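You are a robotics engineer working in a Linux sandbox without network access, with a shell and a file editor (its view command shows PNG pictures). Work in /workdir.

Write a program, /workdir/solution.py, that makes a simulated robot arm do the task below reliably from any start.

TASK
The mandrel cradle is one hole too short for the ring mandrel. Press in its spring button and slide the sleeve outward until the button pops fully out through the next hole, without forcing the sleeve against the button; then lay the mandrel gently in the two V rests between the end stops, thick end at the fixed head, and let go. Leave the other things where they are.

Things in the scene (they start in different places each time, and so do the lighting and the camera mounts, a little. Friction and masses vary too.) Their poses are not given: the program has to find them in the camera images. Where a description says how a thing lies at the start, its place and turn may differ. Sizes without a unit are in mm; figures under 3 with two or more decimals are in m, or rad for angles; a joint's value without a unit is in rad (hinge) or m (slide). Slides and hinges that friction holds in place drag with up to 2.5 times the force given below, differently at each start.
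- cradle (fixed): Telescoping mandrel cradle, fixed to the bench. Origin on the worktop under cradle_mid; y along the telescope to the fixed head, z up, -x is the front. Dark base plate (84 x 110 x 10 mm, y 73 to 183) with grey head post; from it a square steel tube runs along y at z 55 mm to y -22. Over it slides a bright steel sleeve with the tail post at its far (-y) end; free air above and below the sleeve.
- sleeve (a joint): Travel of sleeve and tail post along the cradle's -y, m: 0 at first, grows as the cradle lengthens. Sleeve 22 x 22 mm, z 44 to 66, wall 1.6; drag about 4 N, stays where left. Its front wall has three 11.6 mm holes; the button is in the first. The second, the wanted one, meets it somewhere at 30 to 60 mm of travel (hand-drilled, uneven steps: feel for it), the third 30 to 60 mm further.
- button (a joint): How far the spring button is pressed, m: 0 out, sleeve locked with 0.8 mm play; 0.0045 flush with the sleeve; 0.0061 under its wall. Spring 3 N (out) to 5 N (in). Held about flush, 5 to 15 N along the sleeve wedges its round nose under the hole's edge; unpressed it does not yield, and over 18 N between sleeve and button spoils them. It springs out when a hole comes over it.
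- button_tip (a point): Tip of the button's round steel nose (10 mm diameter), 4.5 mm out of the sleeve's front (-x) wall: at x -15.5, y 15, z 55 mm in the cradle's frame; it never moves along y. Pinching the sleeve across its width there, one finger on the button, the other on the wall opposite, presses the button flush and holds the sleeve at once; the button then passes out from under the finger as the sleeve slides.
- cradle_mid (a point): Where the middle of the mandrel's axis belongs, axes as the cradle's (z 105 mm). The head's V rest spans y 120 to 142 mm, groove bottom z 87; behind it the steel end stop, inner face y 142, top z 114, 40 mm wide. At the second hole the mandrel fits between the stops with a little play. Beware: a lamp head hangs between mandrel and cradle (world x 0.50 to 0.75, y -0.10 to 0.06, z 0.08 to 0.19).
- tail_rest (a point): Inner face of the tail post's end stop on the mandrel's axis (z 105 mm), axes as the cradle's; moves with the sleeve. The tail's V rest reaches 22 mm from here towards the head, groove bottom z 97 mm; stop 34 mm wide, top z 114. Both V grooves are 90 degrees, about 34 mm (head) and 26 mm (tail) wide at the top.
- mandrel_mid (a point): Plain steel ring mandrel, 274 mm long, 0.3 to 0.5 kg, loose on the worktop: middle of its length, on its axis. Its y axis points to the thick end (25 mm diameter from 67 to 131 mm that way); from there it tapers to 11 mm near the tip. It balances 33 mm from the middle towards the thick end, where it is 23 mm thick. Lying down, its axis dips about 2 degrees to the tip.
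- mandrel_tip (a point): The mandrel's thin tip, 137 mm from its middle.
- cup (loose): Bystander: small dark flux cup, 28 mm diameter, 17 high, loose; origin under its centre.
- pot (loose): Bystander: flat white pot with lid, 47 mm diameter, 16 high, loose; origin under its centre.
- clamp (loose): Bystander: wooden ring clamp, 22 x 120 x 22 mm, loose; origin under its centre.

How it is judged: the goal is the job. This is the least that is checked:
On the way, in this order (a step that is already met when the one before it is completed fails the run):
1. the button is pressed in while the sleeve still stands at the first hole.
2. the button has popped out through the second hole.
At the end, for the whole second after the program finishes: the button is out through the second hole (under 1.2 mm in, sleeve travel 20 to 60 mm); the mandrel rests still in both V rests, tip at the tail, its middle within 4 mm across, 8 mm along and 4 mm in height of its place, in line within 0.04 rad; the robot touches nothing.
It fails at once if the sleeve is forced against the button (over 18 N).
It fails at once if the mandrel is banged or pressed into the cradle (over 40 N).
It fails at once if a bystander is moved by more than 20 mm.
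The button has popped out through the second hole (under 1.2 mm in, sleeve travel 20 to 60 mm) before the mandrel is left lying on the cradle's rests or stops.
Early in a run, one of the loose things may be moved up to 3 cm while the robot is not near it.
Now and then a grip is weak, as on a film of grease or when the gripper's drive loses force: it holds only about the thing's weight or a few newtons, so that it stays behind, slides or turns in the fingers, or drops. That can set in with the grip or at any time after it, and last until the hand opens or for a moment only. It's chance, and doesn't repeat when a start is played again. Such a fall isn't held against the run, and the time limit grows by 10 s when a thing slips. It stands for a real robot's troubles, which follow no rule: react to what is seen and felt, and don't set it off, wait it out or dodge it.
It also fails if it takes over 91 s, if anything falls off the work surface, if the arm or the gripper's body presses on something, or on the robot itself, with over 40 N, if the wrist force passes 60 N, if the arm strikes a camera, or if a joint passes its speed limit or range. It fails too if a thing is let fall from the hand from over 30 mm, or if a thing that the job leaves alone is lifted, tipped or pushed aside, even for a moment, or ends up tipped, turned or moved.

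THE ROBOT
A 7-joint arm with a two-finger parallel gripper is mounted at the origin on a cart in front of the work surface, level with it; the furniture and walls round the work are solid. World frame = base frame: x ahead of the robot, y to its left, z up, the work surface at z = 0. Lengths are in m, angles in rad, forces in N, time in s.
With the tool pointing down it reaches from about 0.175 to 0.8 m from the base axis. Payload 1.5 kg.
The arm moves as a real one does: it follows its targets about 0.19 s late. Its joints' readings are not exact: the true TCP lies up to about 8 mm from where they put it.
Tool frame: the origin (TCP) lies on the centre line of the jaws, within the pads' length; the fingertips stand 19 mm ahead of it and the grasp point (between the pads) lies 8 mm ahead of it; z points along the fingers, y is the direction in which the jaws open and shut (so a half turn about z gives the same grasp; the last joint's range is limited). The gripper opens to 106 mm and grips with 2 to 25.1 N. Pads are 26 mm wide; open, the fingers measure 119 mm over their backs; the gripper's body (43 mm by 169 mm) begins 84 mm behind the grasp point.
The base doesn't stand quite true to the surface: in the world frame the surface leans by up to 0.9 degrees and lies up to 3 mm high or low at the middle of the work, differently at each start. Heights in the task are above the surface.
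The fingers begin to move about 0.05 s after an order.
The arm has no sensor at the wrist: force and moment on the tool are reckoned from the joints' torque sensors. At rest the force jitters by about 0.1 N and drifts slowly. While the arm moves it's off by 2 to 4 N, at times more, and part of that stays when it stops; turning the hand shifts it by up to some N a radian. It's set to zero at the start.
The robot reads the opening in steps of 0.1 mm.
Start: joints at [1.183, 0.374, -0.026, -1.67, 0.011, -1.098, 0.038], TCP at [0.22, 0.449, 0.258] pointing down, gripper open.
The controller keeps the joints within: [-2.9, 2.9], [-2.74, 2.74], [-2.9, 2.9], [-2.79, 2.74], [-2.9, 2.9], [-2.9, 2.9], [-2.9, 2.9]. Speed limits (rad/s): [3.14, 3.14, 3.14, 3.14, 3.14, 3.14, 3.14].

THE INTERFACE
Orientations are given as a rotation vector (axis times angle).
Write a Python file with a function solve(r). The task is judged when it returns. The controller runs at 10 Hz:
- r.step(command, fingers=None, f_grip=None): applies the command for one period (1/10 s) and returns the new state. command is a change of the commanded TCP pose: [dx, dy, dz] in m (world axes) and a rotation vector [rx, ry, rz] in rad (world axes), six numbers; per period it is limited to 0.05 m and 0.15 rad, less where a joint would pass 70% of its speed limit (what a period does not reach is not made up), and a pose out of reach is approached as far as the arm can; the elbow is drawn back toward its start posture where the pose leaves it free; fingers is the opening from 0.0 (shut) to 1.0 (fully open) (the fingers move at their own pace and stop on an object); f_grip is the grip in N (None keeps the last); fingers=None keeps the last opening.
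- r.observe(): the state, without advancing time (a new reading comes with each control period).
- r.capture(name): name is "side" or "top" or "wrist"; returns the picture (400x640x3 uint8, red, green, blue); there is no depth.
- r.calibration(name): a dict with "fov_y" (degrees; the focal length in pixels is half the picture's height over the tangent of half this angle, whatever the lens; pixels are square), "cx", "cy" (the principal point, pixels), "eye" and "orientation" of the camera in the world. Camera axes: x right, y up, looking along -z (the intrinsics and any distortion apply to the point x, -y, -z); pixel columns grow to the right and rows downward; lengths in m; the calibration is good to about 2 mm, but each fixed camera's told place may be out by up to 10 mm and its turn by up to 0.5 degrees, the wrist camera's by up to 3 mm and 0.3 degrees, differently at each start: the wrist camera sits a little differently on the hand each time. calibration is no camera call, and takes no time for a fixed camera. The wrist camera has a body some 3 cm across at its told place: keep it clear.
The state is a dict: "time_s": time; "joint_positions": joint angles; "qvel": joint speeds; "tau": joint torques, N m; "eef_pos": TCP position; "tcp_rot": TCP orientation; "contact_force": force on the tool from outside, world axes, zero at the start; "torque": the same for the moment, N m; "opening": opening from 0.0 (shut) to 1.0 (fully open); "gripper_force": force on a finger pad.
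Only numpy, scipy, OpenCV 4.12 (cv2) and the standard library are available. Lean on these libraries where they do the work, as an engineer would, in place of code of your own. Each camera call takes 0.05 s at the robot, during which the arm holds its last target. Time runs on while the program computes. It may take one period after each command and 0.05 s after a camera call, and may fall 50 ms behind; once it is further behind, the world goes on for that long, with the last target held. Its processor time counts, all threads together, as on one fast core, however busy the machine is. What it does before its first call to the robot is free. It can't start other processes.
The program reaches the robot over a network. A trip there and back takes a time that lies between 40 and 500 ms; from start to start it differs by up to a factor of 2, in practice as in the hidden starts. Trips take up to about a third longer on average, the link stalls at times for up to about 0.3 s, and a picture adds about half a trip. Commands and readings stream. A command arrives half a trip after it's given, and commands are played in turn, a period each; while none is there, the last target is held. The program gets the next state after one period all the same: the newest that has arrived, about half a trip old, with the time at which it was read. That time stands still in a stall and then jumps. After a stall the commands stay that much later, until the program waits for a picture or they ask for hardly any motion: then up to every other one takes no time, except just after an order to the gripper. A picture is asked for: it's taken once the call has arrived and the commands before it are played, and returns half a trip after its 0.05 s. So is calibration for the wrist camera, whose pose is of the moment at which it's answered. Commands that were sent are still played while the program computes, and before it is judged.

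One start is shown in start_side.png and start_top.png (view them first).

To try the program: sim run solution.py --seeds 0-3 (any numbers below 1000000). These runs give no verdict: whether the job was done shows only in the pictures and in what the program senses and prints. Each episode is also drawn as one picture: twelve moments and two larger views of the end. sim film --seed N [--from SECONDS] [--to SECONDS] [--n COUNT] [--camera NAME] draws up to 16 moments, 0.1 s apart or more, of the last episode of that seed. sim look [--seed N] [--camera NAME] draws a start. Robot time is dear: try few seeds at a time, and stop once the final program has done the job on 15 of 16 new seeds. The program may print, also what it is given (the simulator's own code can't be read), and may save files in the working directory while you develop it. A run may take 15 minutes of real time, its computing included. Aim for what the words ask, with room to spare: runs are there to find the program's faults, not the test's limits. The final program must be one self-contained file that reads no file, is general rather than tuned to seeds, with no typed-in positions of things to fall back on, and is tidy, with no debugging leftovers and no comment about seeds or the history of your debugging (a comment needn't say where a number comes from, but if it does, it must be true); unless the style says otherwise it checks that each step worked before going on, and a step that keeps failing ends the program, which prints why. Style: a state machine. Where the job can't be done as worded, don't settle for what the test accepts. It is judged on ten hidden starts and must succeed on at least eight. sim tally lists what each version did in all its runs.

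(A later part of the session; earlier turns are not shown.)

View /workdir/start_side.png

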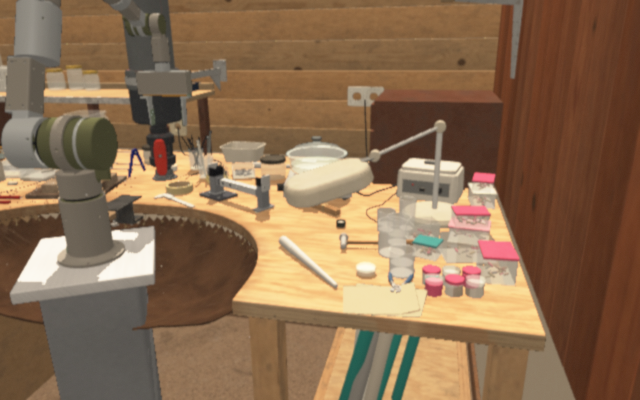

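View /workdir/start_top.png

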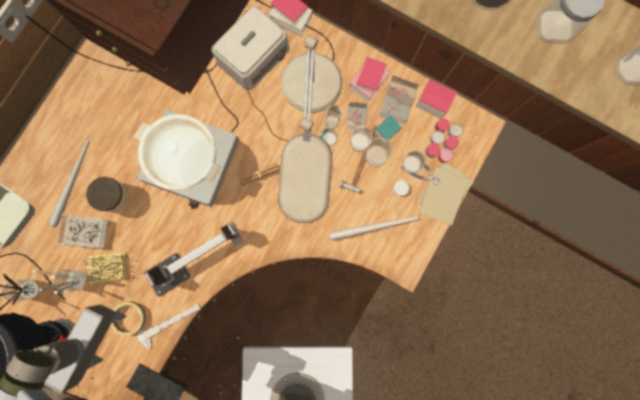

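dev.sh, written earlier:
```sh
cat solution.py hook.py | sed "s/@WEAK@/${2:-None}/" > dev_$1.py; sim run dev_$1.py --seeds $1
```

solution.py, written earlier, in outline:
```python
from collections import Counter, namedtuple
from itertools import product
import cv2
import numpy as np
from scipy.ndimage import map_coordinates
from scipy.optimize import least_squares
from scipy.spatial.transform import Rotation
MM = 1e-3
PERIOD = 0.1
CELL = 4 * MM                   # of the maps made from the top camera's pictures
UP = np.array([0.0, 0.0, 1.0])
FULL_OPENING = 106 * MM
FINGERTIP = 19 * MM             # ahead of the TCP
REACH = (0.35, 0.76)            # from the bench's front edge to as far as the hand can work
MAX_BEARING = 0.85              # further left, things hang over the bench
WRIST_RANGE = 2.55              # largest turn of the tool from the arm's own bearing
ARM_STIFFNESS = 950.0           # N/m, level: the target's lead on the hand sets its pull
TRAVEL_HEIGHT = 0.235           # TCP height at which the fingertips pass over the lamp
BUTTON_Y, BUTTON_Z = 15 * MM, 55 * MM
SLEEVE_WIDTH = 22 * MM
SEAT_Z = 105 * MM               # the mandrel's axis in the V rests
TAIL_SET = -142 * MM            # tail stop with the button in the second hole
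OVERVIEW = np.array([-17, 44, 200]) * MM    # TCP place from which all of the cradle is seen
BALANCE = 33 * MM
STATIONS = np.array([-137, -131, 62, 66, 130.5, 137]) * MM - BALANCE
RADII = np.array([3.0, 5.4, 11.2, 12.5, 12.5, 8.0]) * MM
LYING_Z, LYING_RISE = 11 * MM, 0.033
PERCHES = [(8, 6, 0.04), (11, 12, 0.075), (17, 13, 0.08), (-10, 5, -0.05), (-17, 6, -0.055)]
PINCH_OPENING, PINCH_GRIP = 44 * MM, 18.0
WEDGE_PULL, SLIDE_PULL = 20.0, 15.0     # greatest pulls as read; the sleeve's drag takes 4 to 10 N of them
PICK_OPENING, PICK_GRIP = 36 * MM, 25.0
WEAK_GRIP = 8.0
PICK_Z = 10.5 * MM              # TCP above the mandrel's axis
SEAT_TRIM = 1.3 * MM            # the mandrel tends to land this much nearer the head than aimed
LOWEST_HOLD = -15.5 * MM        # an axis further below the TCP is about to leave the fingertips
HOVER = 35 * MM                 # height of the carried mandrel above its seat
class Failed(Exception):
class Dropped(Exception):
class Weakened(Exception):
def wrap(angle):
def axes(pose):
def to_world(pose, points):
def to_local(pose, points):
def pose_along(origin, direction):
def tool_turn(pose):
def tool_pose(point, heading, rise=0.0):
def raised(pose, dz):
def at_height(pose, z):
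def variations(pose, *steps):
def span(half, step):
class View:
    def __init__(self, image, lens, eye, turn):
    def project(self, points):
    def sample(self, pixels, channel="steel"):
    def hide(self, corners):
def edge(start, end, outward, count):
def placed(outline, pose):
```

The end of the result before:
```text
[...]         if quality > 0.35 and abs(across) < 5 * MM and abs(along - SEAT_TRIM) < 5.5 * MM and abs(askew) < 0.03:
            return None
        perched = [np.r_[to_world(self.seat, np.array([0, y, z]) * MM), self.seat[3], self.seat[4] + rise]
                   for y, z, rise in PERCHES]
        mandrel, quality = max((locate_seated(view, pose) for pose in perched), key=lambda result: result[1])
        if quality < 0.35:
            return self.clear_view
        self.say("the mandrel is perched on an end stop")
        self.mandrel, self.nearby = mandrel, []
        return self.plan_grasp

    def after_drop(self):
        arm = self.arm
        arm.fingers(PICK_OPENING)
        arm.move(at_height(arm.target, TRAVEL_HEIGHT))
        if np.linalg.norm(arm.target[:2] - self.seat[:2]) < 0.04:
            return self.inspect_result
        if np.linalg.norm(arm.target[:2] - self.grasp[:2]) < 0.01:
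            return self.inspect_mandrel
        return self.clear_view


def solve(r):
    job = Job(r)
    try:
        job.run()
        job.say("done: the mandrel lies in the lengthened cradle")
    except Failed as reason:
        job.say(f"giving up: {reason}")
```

```bash
cd /workdir && sed -n 350,850p solution.py
```

```bash
cd /workdir && cat dev.sh hook.py lg.py show.py pick.py ed.py; sim film --seed 211 --from 22 --to 27 --n 8 --camera wrist; sim film --seed 211 --from 24 --to 26 --n 4 --camera side
```

```text

def mandrel_shape(x, y):
    return np.abs(x) < np.interp(y, STATIONS, RADII, left=0, right=0)


def locate_cradle(view, guess):
    """The cradle's pose, the y of its tail stop and the quality of the fit."""
    near = span(36 * MM, 3 * MM)
    fixed = np.concatenate([PLATE, sleeve_outline()], axis=1)
    pose, _ = scan(view, fixed[:, ::2], variations(guess, near, near, [0], span(0.12, 0.024), [0]), 4 * MM)
    spread = [0.01, 0.01, 0.006, 0.05, 0.008]
    pose, _ = fit(lambda pose, _: placed(fixed, pose), pose, spread, view, reaches=(9, 5))
    tails = np.arange(-0.2, -0.07, 2 * MM)
    feet = np.c_[to_world(pose, np.outer(tails, [0, 1, 0])), np.tile(pose[3:], (len(tails), 1))]
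    tail = to_local(pose, scan(view, FOOT, feet, 4 * MM)[0][:3])[1]
    x, quality = fit(cradle_outline, np.r_[pose[:4], 0, tail, 0], spread + [0.01, 0.001], view)
    return x[:5], x[5], quality


def button_height(view, cradle):
    """How far the button stands out of the sleeve's front wall."""
    nose = edge((-13.5, 14.5, 55), (-13.5, 15.5, 55), (-1, 0, 0), 3)
    outline = placed(nose, cradle)
    rim, normal, _, _ = find_edges(view, outline, 6)
    pixels, outside = view.project(outline[0]), view.project(outline[0] + MM * outline[2])
    out = np.sum((rim - pixels) * normal, axis=1) / np.sum((outside - pixels) * normal, axis=1)
    return (2.5 + np.median(out)) * MM


def locate_lying(view, guess):
    """Pose of the mandrel near the guess, either way round, and fit quality.  It is taken to
    lie flat on the bench or, if that does not fit, to lean on something."""
    ways_round = [guess, np.r_[to_world(guess, [0, -2 * BALANCE, 0]), guess[3] + np.pi, 0]]
    shifts = np.array(list(product(span(40 * MM, 4 * MM), span(84 * MM, 7 * MM), [0])))

    def best_fit(attitudes, z_spread, rise_spread):
        results = []
        for pose, (z, rise) in product(ways_round, attitudes):
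            poses = np.concatenate([np.c_[to_world(pose, shifts)[:, :2], np.tile([z, heading, rise], (len(shifts), 1))]
                                    for heading in pose[3] + span(0.15, 0.03)])
            start, _ = scan(view, rod_outline()[:, ::3], poses, 4 * MM)
            results.append(fit(mandrel_outline, start, [0.02, 0.02, z_spread, 0.05, rise_spread], view,
                               reaches=(14, 7, 4, 2.5)))
        return max(results, key=lambda result: result[1])

    flat = best_fit([(LYING_Z, LYING_RISE)], 0.008, 0.005)
    if flat[1] > 0.75:
        return flat
    leaning = best_fit([(55 * MM, 0.3), (40 * MM, -0.28)], 0.03, 0.1)
    plausible = leaning[0][2] > 0 and abs(leaning[0][4]) < 0.5
    return leaning if plausible and leaning[1] > flat[1] + 0.15 else flat


def locate_close(view, seen):
    """Correct the pose of the lying mandrel by a look from close by, which shows well where it
    lies across, but less well how high, and how far along only if an end is in the picture."""
    def posed(change):
        return np.r_[to_world(seen, change[:3]), seen[3] + change[3], seen[4]]

    change, quality = fit(lambda change, view: mandrel_outline(posed(change), view), np.zeros(4),
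                          [0.005, 0.002, 0.001, 0.02], view, reaches=(10, 5, 2.5))
    return posed(change), quality


def locate_held(view, expected):
    """Pose of the mandrel between the fingers, where it may have sunk or turned about the jaws'
    axis, and fit quality."""
    across = axes(expected)[:, 0]

    def posed(change):
        return expected + np.r_[change[0] * across + change[1] * UP, change[2:]]

    def fitted(start):
        change, quality = fit(lambda change, view: mandrel_outline(posed(change), view), start,
                              [0.001, 0.003, 0.01, 0.04], view, reaches=(5, 3, 2.5), shading=0.3)
        return posed(change), quality

    pose, quality = fitted(np.zeros(4))
    if quality < 0.7:
        poses = variations(expected, [0], [0], span(10 * MM, 2 * MM), [0], span(0.9, 0.04))
        start = scan(view, rod_outline(), poses, 1.5 * MM, shading=0.3)[0] - expected
        shifted, shifted_quality = fitted(np.r_[0, start[2], 0, start[4]])
        if shifted_quality > quality + 0.15:
            return shifted, shifted_quality
    return pose, quality


def locate_seated(view, seat):
    """The mandrel's pose, if it lies about as the seat pose says, and how well the worst fits of
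    its two ends and of the end face under the camera.  They show bright against the black rests."""
    def posed(shift):
        return np.r_[to_world(seat, [shift[0], shift[1], 0]), seat[3] + shift[2], seat[4]]

    def outline_of(shift):
        return rod_outline(to_local(posed(shift), view.eye), count=135)

    points, _, outward = outline_of(np.zeros(3))
    tip, butt = points[:, 1] + BALANCE < -117 * MM, points[:, 1] + BALANCE > 112 * MM
    near_face = outward[:, 1] * to_local(seat, view.eye)[1] > 0
    options = {"channel": "light", "least": 0.25}
    shift, _ = fit(lambda shift, _: placed(outline_of(shift)[:, tip | butt], posed(shift)), np.zeros(3),
                   [0.003, 0.005, 0.02], view, **options)
    outline = placed(outline_of(shift), posed(shift))
    rim, _, _, found = find_edges(view, outline, 3, **options)
    fits = found & (np.linalg.norm(rim - view.project(outline[0]), axis=1) < 2)
    return posed(shift), min(fits[part].mean() for part in (tip, butt, near_face))


# ---------------------------------------------------------------- clearance

# An upright box round pose[:2] with half sizes (x, y), grown by radius, from bottom to top.
Obstacle = namedtuple("Obstacle", "pose half radius bottom top")

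LAMP = Obstacle(np.array([0.625, -0.02, 0, np.pi / 2, 0]), (0.125, 0.08), 12 * MM, 0.07, 0.2)
# The head is rounded within that box, and the lengthened cradle may reach into the box's corner.
LAMP_HEAD = Obstacle(np.array([0.627, -0.016, 0, np.pi / 2, 0]), (0.063, 0.01), 70 * MM, 0.07, 0.2)
LAMP_BERTHS = [LAMP] + [LAMP_HEAD._replace(radius=radius * MM) for radius in (70, 62, 50)]
LANE_X = LAMP.pose[0] - LAMP.half[0] - 47 * MM      # the way past the front of the lamp


def cradle_obstacles(cradle):
    """Head post, tail post, sleeve, base plate and foot of the lengthened cradle."""
    parts = [(134, (23, 17), 0, 120), (-130, (19, 19), 0, 120), (0, (16, 115), 38, 72),
             (128, (42, 55), 0, 14), (-130, (35, 15), 0, 14)]
    return [Obstacle(np.r_[to_world(cradle, [0, y * MM, 0]), cradle[3], 0], np.array(half) * MM, 4 * MM,
                     cradle[2] + bottom * MM, cradle[2] + top * MM) for y, half, bottom, top in parts]


def hull_points(obstacle):
    """Points whose convex hull is the obstacle."""
    rim = disc_outline(obstacle.radius)[0]
    corners = np.array(list(product((-1, 1), (-1, 1), [0]))) * np.r_[obstacle.half, 0]
    flat = to_world(at_height(obstacle.pose, 0.0), (corners[:, None] + rim).reshape(-1, 3))
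    return np.r_[flat + obstacle.bottom * UP, flat + obstacle.top * UP]


def bystanders(view, mandrel):
    """The pot and the cup, as obstacles, if they stand near the mandrel."""
    found = []
    for radius in (23.5 * MM, 14 * MM):
        near = span(0.2, 5 * MM)
        poses = variations(np.r_[mandrel[:2], mandrel[2] + 3 * MM, 0, 0], near, near, [0], [0], [0])
        local = to_local(mandrel, poses[:, :3])
        apart = np.hypot(local[:, 0], local[:, 1] - local[:, 1].clip(STATIONS[0], STATIONS[-1]))
        pose, score = scan(view, disc_outline(radius), poses[apart > radius + 4 * MM], 5 * MM)
        if score > 0.6:
            found.append(Obstacle(pose, (0, 0), radius + 3 * MM, -1, pose[2] + 6 * MM))
    return found


def large_things(plan, height):
    """The big grey things in a map, as obstacles of the height."""
    mask = cv2.morphologyEx((plan > 0.15).astype(np.uint8), cv2.MORPH_OPEN, np.ones((17, 17)))
    ground, found = ground_grid(0.0), []
    for contour in cv2.findContours(mask, cv2.RETR_EXTERNAL, cv2.CHAIN_APPROX_SIMPLE)[0]:
        corners = ground[contour[:, 0, 1], contour[:, 0, 0], :2].astype(np.float32)
        centre, size, angle = cv2.minAreaRect(corners)
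        found.append(Obstacle(np.r_[centre, 0, np.radians(angle + 90), 0], np.array(size) / 2, 20 * MM, -1, height))
    return found


def hand_columns():
    """Fingertips, fingers, body, camera and wrist, as upright columns [x, y, bottom, top] in
    the frame of a tool pose."""
    parts = [((-26, 26), (-13, 13), -19), ((-33, 33), (-13, 13), 15), ((-85, 85), (-22, 22), 70),
             ((-14, 24), (22, 88), 116), ((-45, 45), (-45, 45), 140)]
    return np.array([(x, y, bottom, 1000) for xs, ys, bottom in parts
                     for x, y in product(np.linspace(*xs, 7), np.linspace(*ys, 5))]) * MM


def mandrel_columns(held):
    """Such columns for the mandrel, whose pose in that frame is held."""
    y = np.linspace(STATIONS[1], STATIONS[-1], 28)
    radius = np.interp(y, STATIONS, RADII)
    points = np.concatenate([to_world(held, np.c_[s * radius, y, 0 * y]) for s in (-1, 1)])
    radius = np.tile(radius, 2)
    return np.c_[points[:, :2], points[:, 2] - radius, points[:, 2] + radius]


HAND = hand_columns()


def is_clear(route, columns, obstacles):
    """Whether the columns miss every obstacle, and the wrist can follow, along the tool poses."""
    poses = np.concatenate([np.linspace(a, b, 2 + int(np.linalg.norm((b - a) * [1, 1, 1, 0.17, 0]) / 0.012))
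                            for a, b in zip(route, route[1:])])
    if np.any(np.abs(poses[:, 3] - np.arctan2(poses[:, 1], poses[:, 0])) > WRIST_RANGE):
        return False
    flat = np.c_[columns[:, :2], np.zeros(len(columns))]
    points = flat @ axes(poses * [1, 1, 1, 1, 0]).transpose(0, 2, 1) + poses[:, None, :3]
    for obstacle in obstacles:
        level = (points[..., 2] + columns[:, 2] < obstacle.top) & (points[..., 2] + columns[:, 3] > obstacle.bottom)
        outside = np.maximum(np.abs(to_local(obstacle.pose, points[level])[:, :2]) - obstacle.half, 0)
        if np.any(np.linalg.norm(outside, axis=1) < obstacle.radius):
            return False
    return True


def relative(thing, tool):
    """Pose of a thing in the frame of a tool pose."""
    return pose_along(to_local(tool, thing[:3]), axes(thing)[:, 1] @ axes(tool))


def absolute(held, tool):
    return pose_along(to_world(tool, held[:3]), axes(tool) @ axes(held)[:, 1])


def tool_for(held, goal):
    """Tool pose that brings the held thing to the goal pose."""
    side = np.sign(np.sin(held[3]))
    tool = np.r_[0, 0, 0, goal[3] - held[3] + np.pi / 2, side * (goal[4] - held[4])]
    return tool_pose(goal[:3] - to_world(tool, held[:3]), *tool[3:])


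def find_grasp(mandrel, shifts, obstacles):
    """First clear grasp at the shifts from the balance point; if it can, with the camera over
    the thick end, since turning to the cradle then swings the long tip away from the clutter."""
    for shift, turn in product(shifts, (0, np.pi)):
        point = np.r_[to_world(mandrel, [0, shift, 0])[:2], mandrel[2] + PICK_Z]
        grasp = tool_pose(point, mandrel[3] + turn)
        if is_clear([at_height(grasp, TRAVEL_HEIGHT), grasp], HAND, obstacles):
            return grasp
    return None


def ways_out(pose):
    """Level moves: first the short ones, and those towards the lane and away from the lamp."""
    best = np.arctan2(min(-0.1, -0.25 - pose[1]), LANE_X - pose[0])
    options = sorted(product(np.arange(0.015, 0.16, 0.015), span(2.8, 0.4)),
                     key=lambda option: option[0] + 0.05 * abs(option[1]))
    return [length * np.r_[np.cos(best + off), np.sin(best + off), 0, 0, 0] for length, off in options]


def find_drag(mandrel, obstacles):
    """A clear grasp off the balance point, and the move along the bench after which there is
    room at the balance point."""
    grasp = find_grasp(mandrel, sorted(np.arange(-130, 95, 10) * MM, key=abs), obstacles)
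    if grasp is None:
        return None
    columns = np.r_[HAND, mandrel_columns(relative(mandrel, grasp))]
    for move in ways_out(mandrel):
        spare = 10 * MM * move / np.linalg.norm(move)
        end = grasp + move + spare
        if (find_grasp(mandrel + move, [0], obstacles) is not None
                and is_clear([grasp + spare, end], columns, obstacles)
                and is_clear([end, at_height(end, TRAVEL_HEIGHT)], HAND, obstacles)):
            return grasp, move + spare
    return None


def find_lift(grasp, height, columns, obstacles):
    """Route up to the height: straight, or first sideways from under what hangs over it."""
    low = raised(grasp, 30 * MM)
    if is_clear([low, at_height(low, height)], columns, obstacles):
        return [at_height(low, height)]
    for move in ways_out(grasp):
        route = [low, low + move, at_height(low + move, height)]
        if is_clear(route, columns, obstacles):
            return route
    return None


def find_carry(start, goal, held, obstacles):
    """Shortest level route to the goal that turns the mandrel clear of the lamp and takes it
    lengthwise along the strip of bench in front of the lamp."""
    columns = np.r_[HAND, mandrel_columns(held)]
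    heading = goal[3] + wrap(np.pi / 2 - absolute(held, goal * [1, 1, 1, 1, 0])[3])

    def lane(y):
        return np.r_[LANE_X, y, goal[2], heading, goal[4]]

    def cost(route):
        return np.linalg.norm(np.diff(route, axis=0) * [1, 1, 1, 0.1, 0], axis=1).sum()

    entries = [[]] + [[lane(y)] for y in np.arange(-0.3, 0.01, 0.05)]
    entries += [[np.r_[lane(y)[:3], start[3:]], lane(y)] for y in np.arange(-0.32, -0.15, 0.04)]
    exits = [[]] + [[lane(y)] for y in np.arange(0.1, 0.31, 0.05)]
    routes = sorted(([start] + a + b + [goal] for a, b in product(entries, exits)), key=cost)
    for route in routes:
        skirts_lamp = start[1] > LAMP.pose[1] + 0.15 or len(route) > 3
        if skirts_lamp and is_clear(route, columns, obstacles):
            return route[1:]
    return None


# ---------------------------------------------------------------- robot

class Arm:
    """Smooth moves between tool poses, the gripper and the cameras."""

    def __init__(self, robot):
        self.robot = robot
        self.top_lens = robot.calibration("top")
        self.wrist_lens = robot.calibration("wrist")
        self.state = robot.observe()
        turn = Rotation.from_rotvec(self.state["tcp_rot"]).inv()
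        self.mount_eye = turn.apply(self.wrist_lens["eye"] - self.state["eef_pos"])
        self.mount_turn = (turn * Rotation.from_rotvec(self.wrist_lens["orientation"])).as_matrix()
        self.order = {}
        self.holding = False
        self.turn_back_before = -np.inf     # short of this y, a weakening grip stops the move
        self.adopt_reading()

    @property
    def pose(self):
        x_axis = Rotation.from_rotvec(self.state["tcp_rot"]).apply([1, 0, 0])
        return tool_pose(self.state["eef_pos"], *pose_along(np.zeros(3), x_axis)[3:])

    @property
    def gap(self):
        return self.state["opening"] * FULL_OPENING

    @property
    def force(self):
        return self.state["contact_force"]

    @property
    def time(self):
        return self.state["time_s"]

    def adopt_reading(self):
        """Commands are only changes, so the target is reckoned afresh while the arm stands free."""
        self.target, self.target_turn = self.pose, Rotation.from_rotvec(self.state["tcp_rot"])

    def step(self, target=None):
        """One period, to the target pose or standing still."""
        command = np.zeros(6)
        if target is not None:
            turn = tool_turn(target)
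            command = np.r_[target[:3] - self.target[:3], (turn * self.target_turn.inv()).as_rotvec()]
            self.target, self.target_turn = np.array(target), turn
        self.state = self.robot.step(command, **self.order)
        self.order = {}
        if self.holding and self.gap < 9 * MM:
            self.holding = False
            raise Dropped
        if self.holding and self.target[1] < self.turn_back_before and self.state["gripper_force"] < WEAK_GRIP:
            raise Weakened

    def wait(self, seconds):
        for _ in range(round(seconds / PERIOD)):
            self.step()

    def move(self, goal, speed=0.35, turn_speed=1.35):
        """Go straight to the goal; the speeds are the greatest on the way."""
        start = self.target
        cruise = max(np.linalg.norm(goal[:3] - start[:3]) / speed, np.abs(goal[3:] - start[3:]).max() / turn_speed)
        ramp = min(5, 2 + int(cruise / PERIOD / 2))
        pace = np.convolve(np.ones(int(cruise / PERIOD) + 1), np.ones(ramp))
        for share in np.cumsum(pace) / pace.sum():
            self.step(start + share * (goal - start))

    def travel(self, goal):
        """Go to the goal over the top of everything."""
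        height = max(TRAVEL_HEIGHT, goal[2])
        if self.target[2] < TRAVEL_HEIGHT - 10 * MM:
            self.move(at_height(self.target, height))
        self.move(at_height(goal, height))
        if goal[2] < height:
            self.move(goal)

    def draw_back(self):
        """Take the arm out of the top camera's view of the bench."""
        bearing = np.arctan2(self.target[1], self.target[0])
        self.travel(np.r_[0.27 * np.cos(bearing / 2), 0.27 * np.sin(bearing / 2), TRAVEL_HEIGHT,
                          self.target[3] - bearing / 2, 0])
        self.wait(0.3)

    def settle(self):
        """Wait until the readings show that all commands are played and the arm stands."""
        self.wait(0.3)
        history, start = [], self.time
        while self.time < start + 2.0:
            self.step()
            history.append((self.time, self.state["eef_pos"]))
            earlier = [position for time, position in history if time <= self.time - 0.18]
            if earlier and np.linalg.norm(self.state["eef_pos"] - earlier[-1]) < 0.4 * MM:
                return

    def fingers(self, gap, grip=None):
        """Order an opening; it goes out with the next step."""
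        self.holding, self.turn_back_before = False, -np.inf
        self.order = {"fingers": gap / FULL_OPENING, "f_grip": grip}

    def close(self, grip):
        """Shut the fingers and wait until they have stopped."""
        self.fingers(0.0, grip)
        start, before = self.time, self.gap
        while self.time < start + 2.0 and self.gap > 2 * MM:
            self.step()
            if self.gap < before - MM and self.state["gripper_force"] > 0.8 * grip:
                break
        self.wait(0.2)

    def let_go(self, gap):
        """Take the spring out of the arm, so that it does not jump, and open the fingers."""
        self.move(np.r_[self.state["eef_pos"], self.target[3:]], speed=0.06)
        self.wait(0.2)
        self.fingers(gap)
        self.wait(0.5)

    def look_from_top(self):
        image = self.robot.capture("top")
        self.state = self.robot.observe()
        lens = self.top_lens
        return View(image, lens, lens["eye"], Rotation.from_rotvec(lens["orientation"]).as_matrix())

    def look(self):
        """Wrist picture of the arm at rest, with the fingers blanked."""
        self.wait(0.3)
        for _ in range(3):
            self.wait(0.4)
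            image = self.robot.capture("wrist")
            self.state = self.robot.observe()
            if np.abs(self.state["qvel"]).max() < 0.025:
                break
        self.adopt_reading()
        position, turn = self.state["eef_pos"], self.target_turn
        view = View(image, self.wrist_lens, position + turn.apply(self.mount_eye), turn.as_matrix() @ self.mount_turn)
        for s in (-1, 1):
            corners = [(x, s * (self.gap / 2 / MM + y), z) for x in (-14, 14)
                       for y, z in ((-0.7, 20), (8, 20), (-0.7, -80), (24, -80))]
            view.hide(position + turn.apply(np.array(corners) * MM))
        return view

    def calibrate_mount(self):
        """Correct the wrist camera's place on the hand by where it sees the open pads."""
        view = View(self.robot.capture("wrist"), self.wrist_lens, self.mount_eye, self.mount_turn)
        near = span(5 * MM, 1 * MM)
        shifts = variations(np.array([0, 0, 0, np.pi / 2, 0]), near, near, near, [0], [0])
        shift = scan(view, pads_outline(0, view), shifts, 1 * MM, channel="green")[0][:3]
        shift, quality = fit(pads_outline, shift, [3 * MM] * 3, view, reaches=(3, 2.5), channel="green")
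        if quality > 0.4 and np.abs(shift).max() < 6 * MM:
            self.mount_eye = self.mount_eye - shift


# ---------------------------------------------------------------- the job

class Job:
    """The state machine.  Every state returns the next one, or None when the job is done."""

    MAX_VISITS = 6

    def __init__(self, robot):
        self.arm = Arm(robot)
        self.cradle = self.tail = None      # the cradle's pose and the y of its tail stop
        self.mandrel = None                 # its pose when last seen out of the hand
        self.held = None                    # its pose in the hand
        self.grasp = self.drag_by = None
        self.free_force = None              # the force reading just before the pinch
        self.first_view = None              # the top camera's picture of the untouched bench
        self.route = []                     # tool poses passed since the grasp
        self.nearby = []                    # obstacles seen or felt round the mandrel

    def run(self):
        state, visits = self.survey, Counter()
        while state:
            visits[state] += 1
            if visits[state] > self.MAX_VISITS:
                raise Failed(f"the step '{state.__name__}' keeps failing")
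            try:
                state = state()
            except Dropped:
                self.say("the mandrel slipped out of the fingers")
                state = self.after_drop
            except Weakened:
                self.say("the grip has weakened")
                state = self.put_back

    def say(self, text):
        print(f"{self.arm.time:5.1f} s  {text}")

    def plan(self, planner, *arguments, lamps=LAMP_BERTHS):
        """Run a planner among the obstacles, giving the lamp a wide berth if there is room."""
        for lamp in lamps:
            result = planner(*arguments, [lamp] + cradle_obstacles(self.cradle) + self.nearby)
            if result is not None:
                return result
        return None

    @property
    def seat(self):
        """The mandrel's pose in the rests, midway between the stops."""
        middle = (self.tail - TAIL_SET) / 2 - SEAT_TRIM
        return np.r_[to_world(self.cradle, [0, middle + BALANCE, SEAT_Z]), self.cradle[3:]]

    def hide_furniture(self, view):
        for thing in [LAMP_HEAD] + cradle_obstacles(self.cradle):
            view.hide(hull_points(thing))

    def over_cradle(self, point):
        return tool_pose(to_world(self.cradle, point), self.cradle[3])

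    # The sleeve

    def survey(self):
        if self.cradle is None:
            self.arm.calibrate_mount()
        else:
            self.arm.draw_back()
        self.first_view = self.arm.look_from_top()
```

```text
cat solution.py hook.py | sed "s/@WEAK@/${2:-None}/" > dev_$1.py; sim run dev_$1.py --seeds $1

# ---- development hook: records pictures, fits and states
import pickle as _pk, os as _os, time as _tm
_fits=[]; _log=[]
_vi=View.__init__
def _init(self,image,lens,eye,turn):
    _vi(self,image,lens,eye,turn); self.raw=(image,lens,eye,turn)
View.__init__=_init
_fit=fit
def fit(model,start,sp,view,**k):
    views=[view]; x,q=_fit(model,start,sp,view,**k); _fits.append((model.__name__,x,q,views[-1].raw,model(x,views[-1])[0],_log[-1][1]['time_s'] if _log else 0)); return x,q
_step=Arm.step
def _st(self,target=None):
    try: _step(self,target)
    finally: _log.append((self.target.copy(),self.state))
Arm.step=_st
_solve=solve
def solve(r):
    try: _solve(r)
    finally:
        n=f'/workdir/d/run_{_tm.time():.0f}_{_os.getpid()}.pkl'; _pk.dump((_fits,_log),open(n,'wb')); print(n)
# emulated weak grip: (state name, seconds after entering it), first visit only
WEAK=@WEAK@
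_w={'t':None,'done':False}
if WEAK:
    _orig=getattr(Job,WEAK[0])
    def _wrapped(self):
        if _w['t'] is None: _w['t']=self.arm.time+WEAK[1]
        return _orig(self)
    _wrapped.__name__=WEAK[0]; setattr(Job,WEAK[0],_wrapped)
    _step2=Arm.step
    def _st2(self,target=None):
        if _w['t'] is not None and not _w['done'] and self.time>=_w['t']:
            _w['done']=True; self.order={'f_grip':2.0} if len(WEAK)<3 else {'fingers':WEAK[2]}; print('WEAK',self.time)
        _step2(self,target)
    Arm.step=_st2
import sys,pickle,numpy as np
F,L=pickle.load(open(sys.argv[1],'rb')); a,b=map(float,sys.argv[2:4])
for t,s in L:
    if a<=s['time_s']<=b: print(round(s['time_s'],2),np.round(t[:3]*1e3,1),np.round(s['eef_pos']*1e3,1),np.round(s['contact_force'],1),np.round(s['torque'],2),round(s['opening']*106,1),round(s['gripper_force'],1))
import sys,pickle; from solution import *; import solution
F,L=pickle.load(open(sys.argv[1],'rb')); ims=[];seen={}
for f in F:
    k=id(f[3][0])
    if k not in seen or f[2]>seen[k][2]: seen[k]=f
for name,x,q,raw,st,t in seen.values():
    v=View(*raw); im=(255*(raw[0][:,:,::-1]/255.)**.8).astype('u1').copy()
    for p in v.project(st): 
        if abs(p).max()<2000: cv2.circle(im,tuple(p.round().astype(int)),1,(0,0,255),-1)
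    im=im[:,100:540].copy(); cv2.putText(im,f'{t:.1f} {name} {q:.2f}',(5,15),0,.5,(255,255,255)); ims.append(im)
while len(ims)%4: ims.append(ims[0]*0)
cv2.imwrite('m.png',np.vstack([np.hstack(ims[i:i+4]) for i in range(0,len(ims),4)]))
import sys,pickle,glob; from solution import *
ims=[]
for a in sys.argv[1:]:
    n,t=a.split(':'); F,L=pickle.load(open(glob.glob(f'd/run_*_{n}.pkl')[0],'rb'))
    name,x,q,raw,P,t=max([f for f in F if abs(f[5]-float(t))<.15],key=lambda f:f[2]); v=View(*raw)
    im=cv2.resize((255*(raw[0][:,:,::-1]/255.)**.8).astype('u1'),None,fx=2,fy=2,interpolation=cv2.INTER_CUBIC)
    for p in v.project(P): cv2.circle(im,tuple((p*2+.5).round().astype(int)),1,(0,0,255),-1)
    im=im[:,440:880].copy(); cv2.putText(im,f'{a} {q:.2f}',(5,15),0,.5,(255,255,255)); ims.append(im)
while len(ims)%4: ims.append(ims[0]*0)
cv2.imwrite('m.png',np.vstack([np.hstack(ims[i:i+4]) for i in range(0,len(ims),4)]))
s=open('solution.py').read()
def rep(a,b):
    global s
    assert s.count(a)>=1,a
    s=s.replace(a,b)
def between(a,b,new):
    global s
    i=s.index(a); j=s.index(b,i); s=s[:i]+new+s[j:]
def save(): open('solution.py','w').write(s)
picture: /workdir/pics/part_6_211.png
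picture: /workdir/pics/part_7_211.png
```

View /workdir/pics/part_6_211.png

```bash
cd /workdir && bash dev.sh 211 2>&1 | tail -30; f=$(ls -t d/run_*.pkl | head -1); python3 - $f <<'E'
import sys,pickle,numpy as np
np.set_printoptions(suppress=True,precision=4,linewidth=150)
F,L=pickle.load(open(sys.argv[1],'rb'))
for f in F: print(round(f[5],1),f[0],f[1],round(f[2],2))
E
python3 lg.py $f 23 27; python3 show.py $f
```

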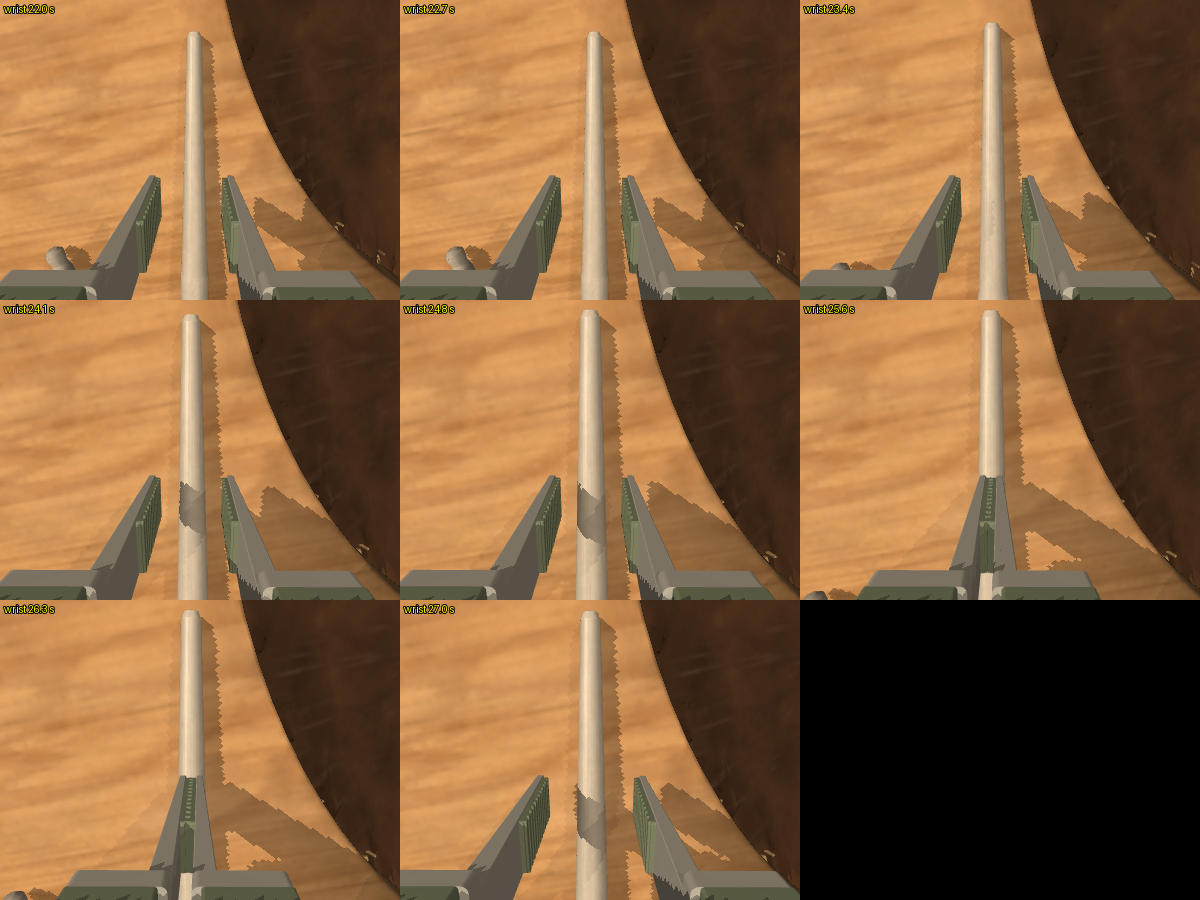

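```text
seed 211: ran (67.23 s, 2.71 s of it while the program computed)
  peaks (forces smoothed over 0.04 s; joint_speed as a share of its limit): {'wrist_N': 14.1, 'joint_speed': 0.57}
  printed:
      3.1 s  cradle: tail stop at -107.5 mm, button 4.4 mm out (fit 1.00)
      6.2 s  pinched 21.9 mm with 18 N
     10.1 s  the sleeve is caught after 34.2 mm; drag 8.1 N, greatest pull 13.7 N
     12.8 s  cradle: tail stop at -141.6 mm, button 4.1 mm out (fit 1.00)
     19.6 s  mandrel at x 0.511, y -0.104, heading 0.85 (fit 1.00)
     26.0 s  gripped 0.4 mm with 5 N
     29.0 s  mandrel at x 0.512, y -0.100, heading 0.85 (fit 1.00)
     33.7 s  gripped 0.4 mm with 10 N
     36.7 s  mandrel at x 0.512, y -0.100, heading 0.85 (fit 1.00)
     41.6 s  gripped 0.4 mm with 11 N
     44.5 s  mandrel at x 0.512, y -0.100, heading 0.85 (fit 1.00)
     49.4 s  gripped 0.4 mm with 12 N
     52.3 s  mandrel at x 0.512, y -0.100, heading 0.84 (fit 1.00)
     57.1 s  gripped 0.4 mm with 12 N
     60.1 s  mandrel at x 0.512, y -0.100, heading 0.84 (fit 1.00)
     64.9 s  gripped 0.4 mm with 11 N
     65.8 s  giving up: the step 'inspect_mandrel' keeps failing
    /workdir/d/run_1799216363_3467.pkl
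seed 211 drawn, picture: /workdir/pics/film_43_211.png
1 run
0 pads_outline [ 0.     -0.0002 -0.0011] 0.94
2.8 <lambda> [ 0.4716  0.2977  0.0045  2.1133 -0.0042] 1.0
2.8 cradle_outline [ 0.4721  0.298   0.002   2.1151  0.0092 -0.1075 -0.0002] 1.0
12.6 <lambda> [0.4717 0.2981 0.002  2.1156 0.008 ] 1.0
12.6 cradle_outline [ 0.4718  0.2981  0.0017  2.1155  0.0097 -0.1416 -0.    ] 1.0
19.4 mandrel_outline [ 0.5111 -0.1038  0.0237  0.8532  0.0325] 1.0
19.4 mandrel_outline [ 0.4675 -0.1512  0.0123  3.9307  0.0327] 0.52
22.7 <lambda> [-0.0007  0.0018 -0.0023 -0.0027] 0.97
28.7 mandrel_outline [ 0.5124 -0.1002  0.025   0.8527  0.0334] 1.0
28.7 mandrel_outline [ 0.4678 -0.149   0.0084  3.9273  0.033 ] 0.51
30.7 <lambda> [ 0.0004 -0.0015 -0.0027 -0.0028] 0.99
36.4 mandrel_outline [ 0.5123 -0.0998  0.0247  0.8502  0.0331] 1.0
36.4 mandrel_outline [ 0.4679 -0.148   0.0133  3.9258  0.0329] 0.55
38.5 <lambda> [ 0.0006 -0.0017 -0.0026 -0.0034] 1.0
44.3 mandrel_outline [ 0.5123 -0.0998  0.0244  0.8471  0.033 ] 1.0
44.3 mandrel_outline [ 0.5062 -0.1067  0.0076  4.0513  0.0329] 0.49
46.3 <lambda> [ 0.0006 -0.0017 -0.0025 -0.0031] 0.99
52.1 mandrel_outline [ 0.5122 -0.0998  0.0242  0.8439  0.033 ] 1.0
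52.1 mandrel_outline [ 0.501  -0.1129  0.0069  4.0484  0.0329] 0.49
54.1 <lambda> [ 0.0007 -0.0016 -0.0025 -0.0032] 0.99
59.8 mandrel_outline [ 0.5122 -0.0997  0.0244  0.8417  0.033 ] 1.0
59.8 mandrel_outline [ 0.5039 -0.1092  0.0053  4.0458  0.0329] 0.46
61.9 <lambda> [ 0.0007 -0.0017 -0.0025 -0.0033] 0.99
23.0 [ 465.2 -156.3   86.5] [ 465.1 -156.5   89.2] [-1.4  0.8  1.7] [ 0.02  0.14 -0.09] 36.0 0.0
23.09 [ 465.3 -156.    81.1] [ 465.2 -156.5   89.2] [-1.3  0.8  1.4] [ 0.    0.13 -0.06] 36.0 0.0
23.19 [ 465.5 -155.6   73.1] [ 465.5 -156.4   88.7] [-1.1  0.7  1.5] [ 0.02  0.13 -0.06] 36.0 0.0
23.29 [ 465.7 -155.1   65. ] [ 465.9 -156.4   85.9] [-2.3 -0.3  0.7] [0.01 0.05 0.03] 36.0 0.0
23.4 [ 465.8 -154.8   59.6] [ 465.8 -156.    80. ] [-0.9  0.1  0. ] [-0.   -0.01 -0.01] 36.0 0.0
23.5 [ 465.8 -154.6   57. ] [ 465.7 -155.5   72.6] [-0.6 -0.   1.4] [ 0.01  0.12 -0.  ] 36.0 0.0
23.57 [ 465.8 -154.6   55.9] [ 465.5 -155.1   67.1] [-0.4 -0.6  1.6] [0.03 0.14 0.06] 36.0 0.0
23.57 [ 465.8 -154.6   53.8] [ 465.5 -155.1   67.1] [-0.4 -0.6  1.6] [0.03 0.14 0.06] 36.0 0.0
23.79 [ 465.8 -154.6   50.7] [ 465.7 -154.7   57.9] [-0.6  0.3  0.7] [ 0.01  0.05 -0.02] 36.0 0.0
23.89 [ 465.8 -154.6   46.5] [ 466.  -154.7   56.5] [-0.9  0.   0.4] [ 0.01  0.04 -0.01] 36.0 0.0
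23.99 [ 465.8 -154.6   42.4] [ 466.1 -154.7   54.6] [-0.5 -0.3  1.1] [0.01 0.11 0.03] 36.0 0.0
24.09 [ 465.8 -154.6   38.2] [ 466.1 -154.7   51.8] [-0.2 -1.3  0.9] [0.01 0.06 0.09] 36.0 0.0
24.19 [ 465.8 -154.6   35.1] [ 466.  -154.6   48. ] [-1.1 -0.9  0. ] [0.   0.01 0.08] 36.0 0.0
24.27 [ 465.8 -154.6   33. ] [ 465.9 -154.6   45. ] [-0.6 -0.2  1.1] [0.   0.1  0.01] 36.0 0.0
24.39 [ 465.8 -154.6   32. ] [ 465.8 -154.6   39.9] [-0.4 -0.2  1.2] [0.01 0.11 0.02] 36.0 0.0
24.48 [ 465.8 -154.6   32. ] [ 465.8 -154.6   36.8] [-1.6  0.2  0.4] [-0.    0.03 -0.02] 36.0 0.0
24.59 [ 465.8 -154.6   32. ] [ 465.8 -154.6   34.1] [-0.9 -1.1  1.2] [0.01 0.1  0.1 ] 36.0 0.0
24.69 [ 465.8 -154.6   32. ] [ 465.8 -154.6   32.7] [-1.1 -1.7  1.2] [-0.    0.1   0.15] 36.0 0.0
24.79 [ 465.8 -154.6   32. ] [ 465.9 -154.6   32.3] [-1.6 -0.8  1.3] [0.01 0.11 0.08] 36.0 0.0
24.88 [ 465.8 -154.6   32. ] [ 465.9 -154.6   32. ] [-1.7 -0.8  1.5] [0.02 0.12 0.07] 36.0 0.0
24.99 [ 465.8 -154.6   32. ] [ 465.8 -154.6   31.7] [-1.1 -0.4  1.2] [0.01 0.1  0.06] 36.0 0.0
25.08 [ 465.8 -154.6   32. ] [ 465.6 -154.6   31.5] [-1.7 -0.6  0.9] [0.01 0.08 0.06] 36.0 0.0
25.19 [ 465.8 -154.6   32. ] [ 465.5 -154.5   31.3] [-2.3 -0.5  1.2] [0.02 0.1  0.07] 36.0 0.0
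25.29 [ 465.8 -154.6   32. ] [ 465.7 -154.6   31.6] [-2.3 -0.5  1. ] [-0.    0.08  0.06] 36.0 0.0
25.39 [ 465.8 -154.6   32. ] [ 465.8 -154.6   31.7] [-1.8 -0.4  0.8] [0.02 0.08 0.07] 36.0 0.0
25.48 [ 465.8 -154.6   32. ] [ 465.8 -154.6   31.8] [-1.4 -0.5  0.9] [0.   0.07 0.05] 36.0 0.0
25.59 [ 465.8 -154.6   32. ] [ 465.8 -154.6   31.9] [-1.9 -0.1  1.1] [0.03 0.1  0.03] 25.4 0.0
25.69 [ 465.8 -154.6   32. ] [ 466.  -154.7   32.1] [-2.1  0.8 10.4] [0.2  0.05 0.02] 6.1 19.2
25.78 [ 465.8 -154.6   32. ] [ 466.8 -155.7   33.6] [-2.2 -1.6 12.4] [0.17 0.23 0.21] 1.1 11.3
25.89 [ 465.8 -154.6   32. ] [ 466.6 -155.7   33.8] [-3.1 -0.5 11.5] [0.22 0.38 0.15] 0.4 5.2
25.99 [ 465.8 -154.6   32. ] [ 466.4 -155.7   33.8] [-3.  -0.7 11.2] [0.22 0.41 0.14] 0.4 5.3
26.07 [ 466.1 -155.1   32.9] [ 466.3 -155.6   33.8] [-2.5 -0.4 11.1] [0.21 0.41 0.11] 0.4 5.3
26.18 [ 466.4 -155.7   33.8] [ 466.3 -155.6   33.8] [-2.5 -0.4 11. ] [0.21 0.38 0.12] 0.4 5.3
26.29 [ 466.4 -155.7   33.8] [ 466.3 -155.6   33.8] [-2.4 -0.2 10.4] [0.2  0.39 0.11] 0.4 4.9
26.38 [ 466.4 -155.7   33.8] [ 466.4 -155.7   33.9] [-2.4 -0.4  7.8] [0.17 0.31 0.12] 0.4 3.6
26.48 [ 466.4 -155.7   33.8] [ 466.1 -155.6   34. ] [-2.1 -0.4  4.3] [0.14 0.2  0.09] 0.4 2.2
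26.59 [ 466.4 -155.7   33.8] [ 466.1 -155.6   34. ] [-2.1 -0.5  4.1] [0.13 0.19 0.11] 0.4 2.1
26.68 [ 466.4 -155.7   33.8] [ 466.4 -155.7   33.6] [-1.  -1.  -0.5] [-0.02 -0.06  0.06] 8.0 0.0
26.78 [ 466.4 -155.7   33.8] [ 466.7 -155.5   33.6] [-1.3 -0.2  0. ] [-0.01 -0.03  0.03] 29.2 0.0
26.89 [ 466.4 -155.7   33.8] [ 466.4 -155.6   33.4] [-1.5 -0.8  0.4] [0.   0.07 0.07] 35.3 0.0
27.0 [ 466.4 -155.7   42.2] [ 466.7 -155.7   33.7] [-1.  -0.7  0.6] [0.02 0.04 0.08] 36.0 0.0
```

View /workdir/m.png

```bash
cd /workdir && python3 - <<'E'
import glob,pickle,numpy as np
from solution import *
np.set_printoptions(suppress=True,precision=1,linewidth=150)
for n in sorted(glob.glob('d/run_*.pkl'))[-60:]:
    try: F,L=pickle.load(open(n,'rb'))
    except Exception as e: continue
    cz=[f[1][2] for f in F if f[0]=='cradle_outline']
    m=[f for f in F if f[0]=='mandrel_outline']
    if not m or not cz: continue
    t0=m[0][5]; b=max([f for f in m if f[5]==t0],key=lambda f:f[2])
    c=[f for f in F if f[0]=='<lambda>' and f[5]>t0 and len(f[1])==4]
    if not c: continue
    v=View(*c[0][3])
    def posed(ch): return np.r_[to_world(b[1], ch[:3]), b[1][3] + ch[3], b[1][4]]
    # grip moment
    g=[s for t,s in L if s['time_s']>c[0][5] and s['gripper_force']>10]
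    print(n[-12:-4],'cradle z %.1f'%(cz[0]*1e3),'xy',b[1][:2]*1e3,'far z %.1f q %.2f'%(b[1][2]*1e3,b[2]),'close dz %.1f'%(c[0][1][2]*1e3), 'grip z %.1f gap %.1f'%(g[2]['eef_pos'][2]*1e3,g[2]['opening']*106) if len(g)>2 else '')
E
```

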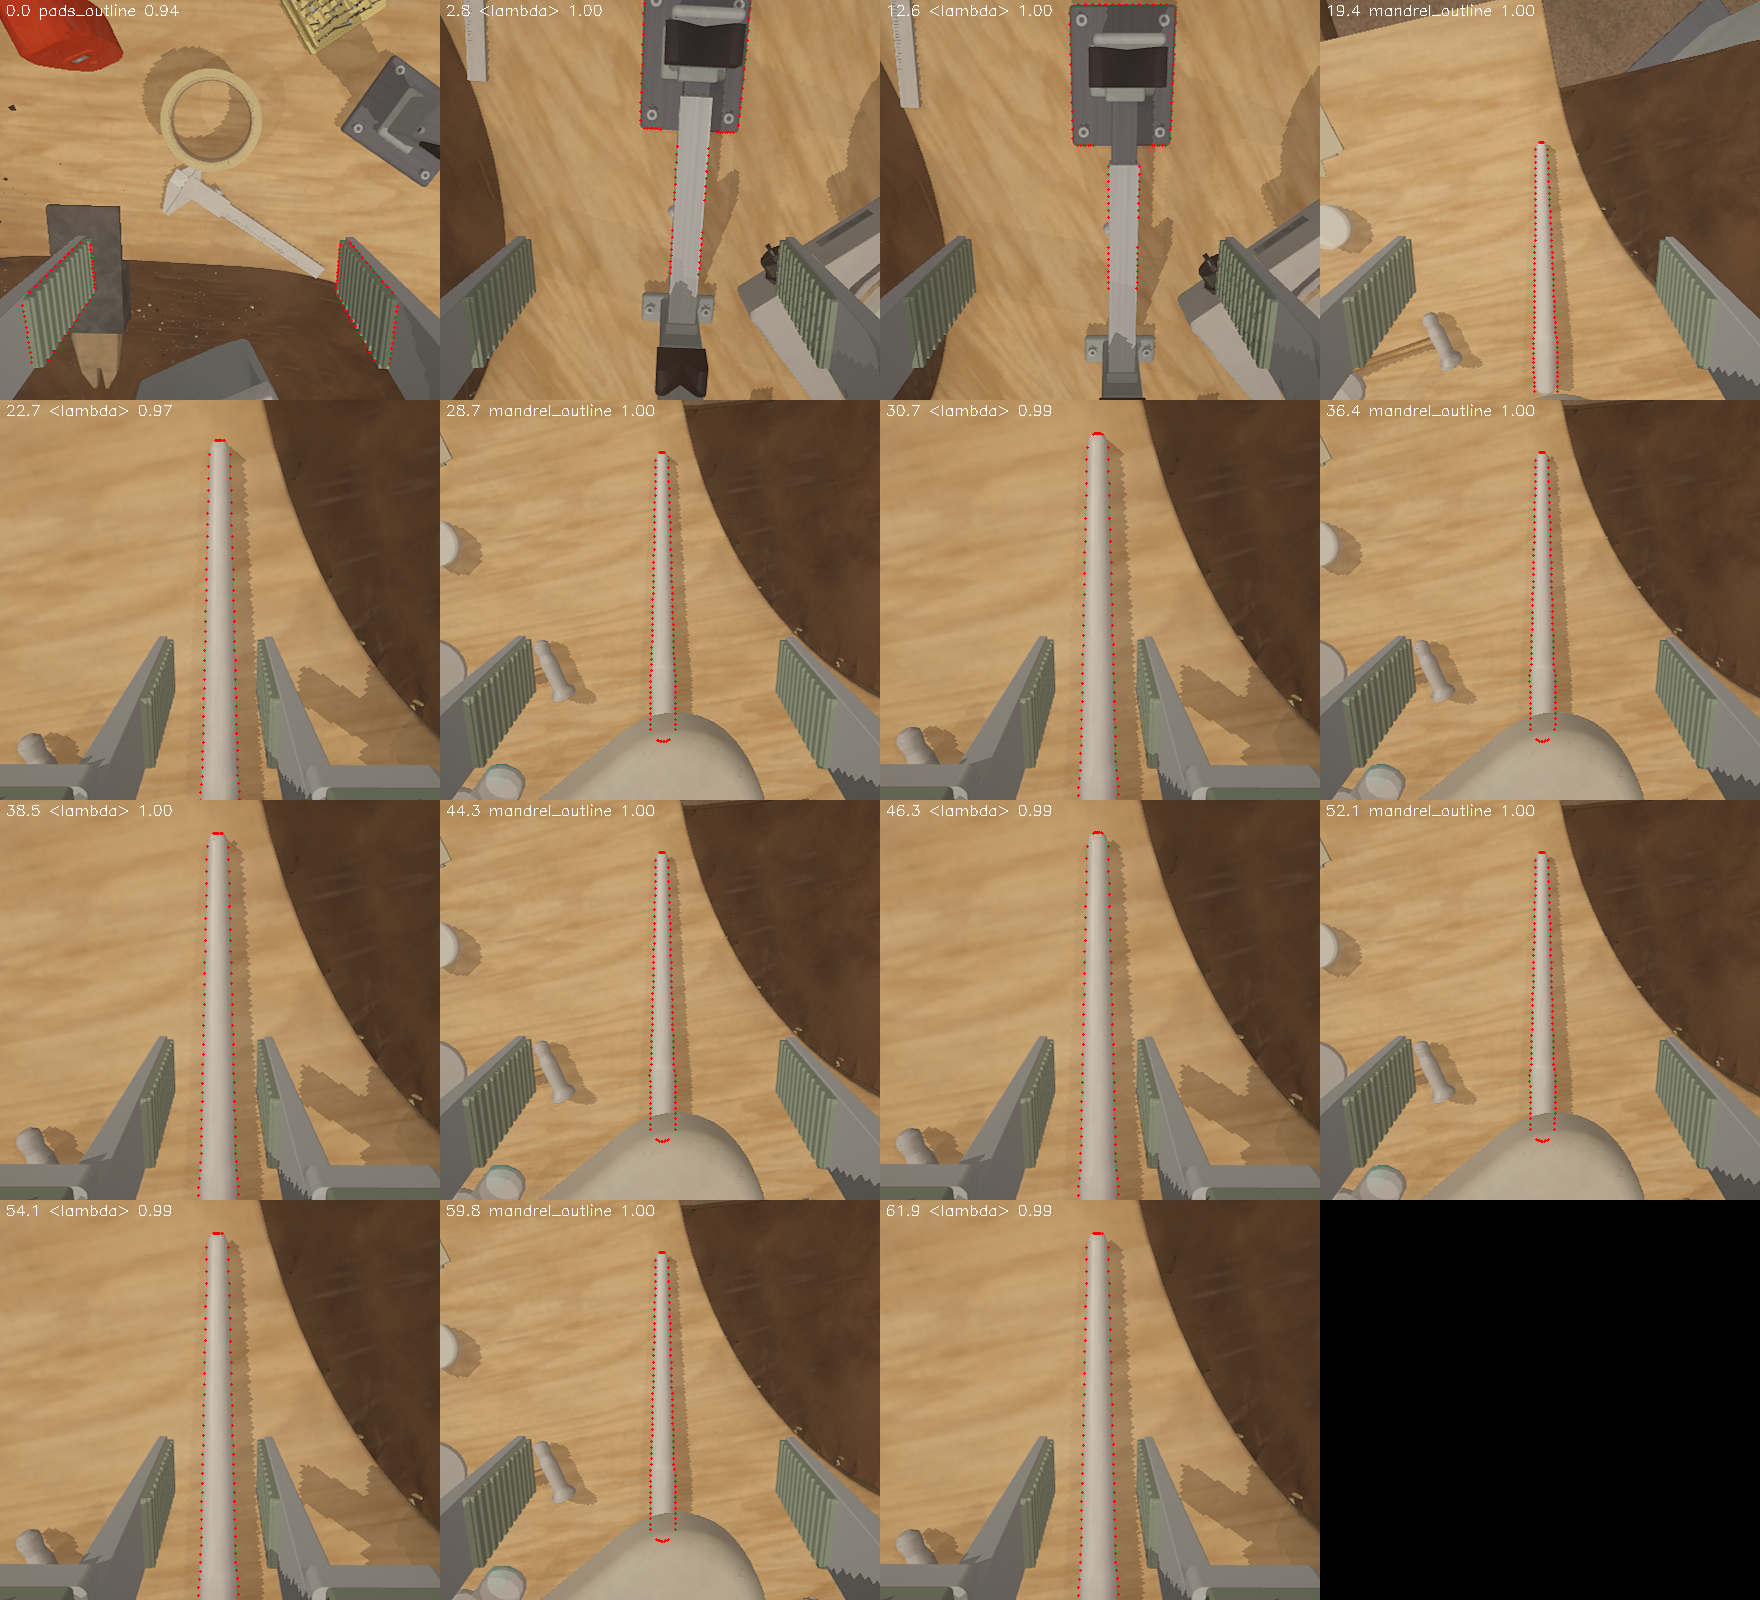

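```text
999_2095 cradle z -4.0 xy [537.2 -71. ] far z 12.5 q 1.00 close dz -0.1 grip z 22.2 gap 14.7
046_2119 cradle z 3.3 xy [ 492.  -315.1] far z 7.9 q 0.98 close dz -0.8 grip z 17.2 gap 21.9
047_2120 cradle z 1.8 xy [ 497.  -250.1] far z 11.5 q 1.00 close dz -0.6 grip z 20.9 gap 21.9
049_2124 cradle z -1.8 xy [ 532.3 -203.9] far z 9.9 q 1.00 close dz -1.7 grip z 18.1 gap 22.0
059_2121 cradle z 1.6 xy [446.7 -99.7] far z 8.9 q 1.00 close dz -0.2 grip z 18.7 gap 17.9
285_2292 cradle z -1.1 xy [ 554. -227.] far z 10.6 q 0.99 close dz 0.4 grip z 21.5 gap 21.7
313_2291 cradle z -3.7 xy [ 509.9 -211.4] far z 7.3 q 0.97 close dz 0.3 grip z 18.0 gap 21.8
364_2287 cradle z 0.0 xy [ 537.1 -289.8] far z 2.5 q 0.94 close dz 4.1 grip z 17.5 gap 21.4
522_2503 cradle z 1.2 xy [ 539.  -294.4] far z 9.1 q 1.00 close dz 0.2 grip z 19.7 gap 21.7
570_2533 cradle z -3.3 xy [ 522.7 -321.2] far z 4.6 q 0.81 close dz 2.6 grip z 17.7 gap 21.9
576_2529 cradle z 1.7 xy [ 468.2 -156.5] far z 13.3 q 1.00 close dz -1.1 grip z 22.6 gap 20.0
582_2561 cradle z 3.5 xy [ 465.2 -145.1] far z 10.1 q 1.00 close dz 0.6 grip z 21.2 gap 20.7
591_2530 cradle z -0.7 xy [488.9 -95.2] far z 9.7 q 1.00 close dz 4.3 grip z 24.4 gap 14.8
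613_2569 cradle z 2.8 xy [ 511.9 -209.8] far z 12.1 q 1.00 close dz 0.9 grip z 23.6 gap 21.7
799_2729 cradle z -6.0 xy [ 468.8 -284.2] far z 7.4 q 1.00 close dz 0.1 grip z 18.0 gap 21.9
813_2728 cradle z 3.0 xy [ 496.9 -250.1] far z 12.3 q 1.00 close dz -0.4 grip z 22.3 gap 21.9
816_2732 cradle z 4.8 xy [ 492.  -315.5] far z 8.8 q 0.99 close dz -0.8 grip z 18.5 gap 21.9
816_2734 cradle z 3.2 xy [ 511.9 -209.8] far z 12.1 q 1.00 close dz 0.8 grip z 23.3 gap 21.7
947_2920 cradle z 0.7 xy [ 477.6 -160.2] far z 12.5 q 1.00 close dz 2.2 grip z 25.1 gap 21.7
948_2918 cradle z -6.4 xy [ 499.6 -111.9] far z 10.4 q 1.00 close dz 0.8 grip z 21.6 gap 18.3
957_2915 cradle z -1.5 xy [ 550.1 -265.7] far z 6.0 q 1.00 close dz 2.8 grip z 19.1 gap 21.7
363_3467 cradle z 2.0 xy [ 511.1 -103.8] far z 23.7 q 1.00 close dz -2.3 grip z 33.6 gap 0.4
```

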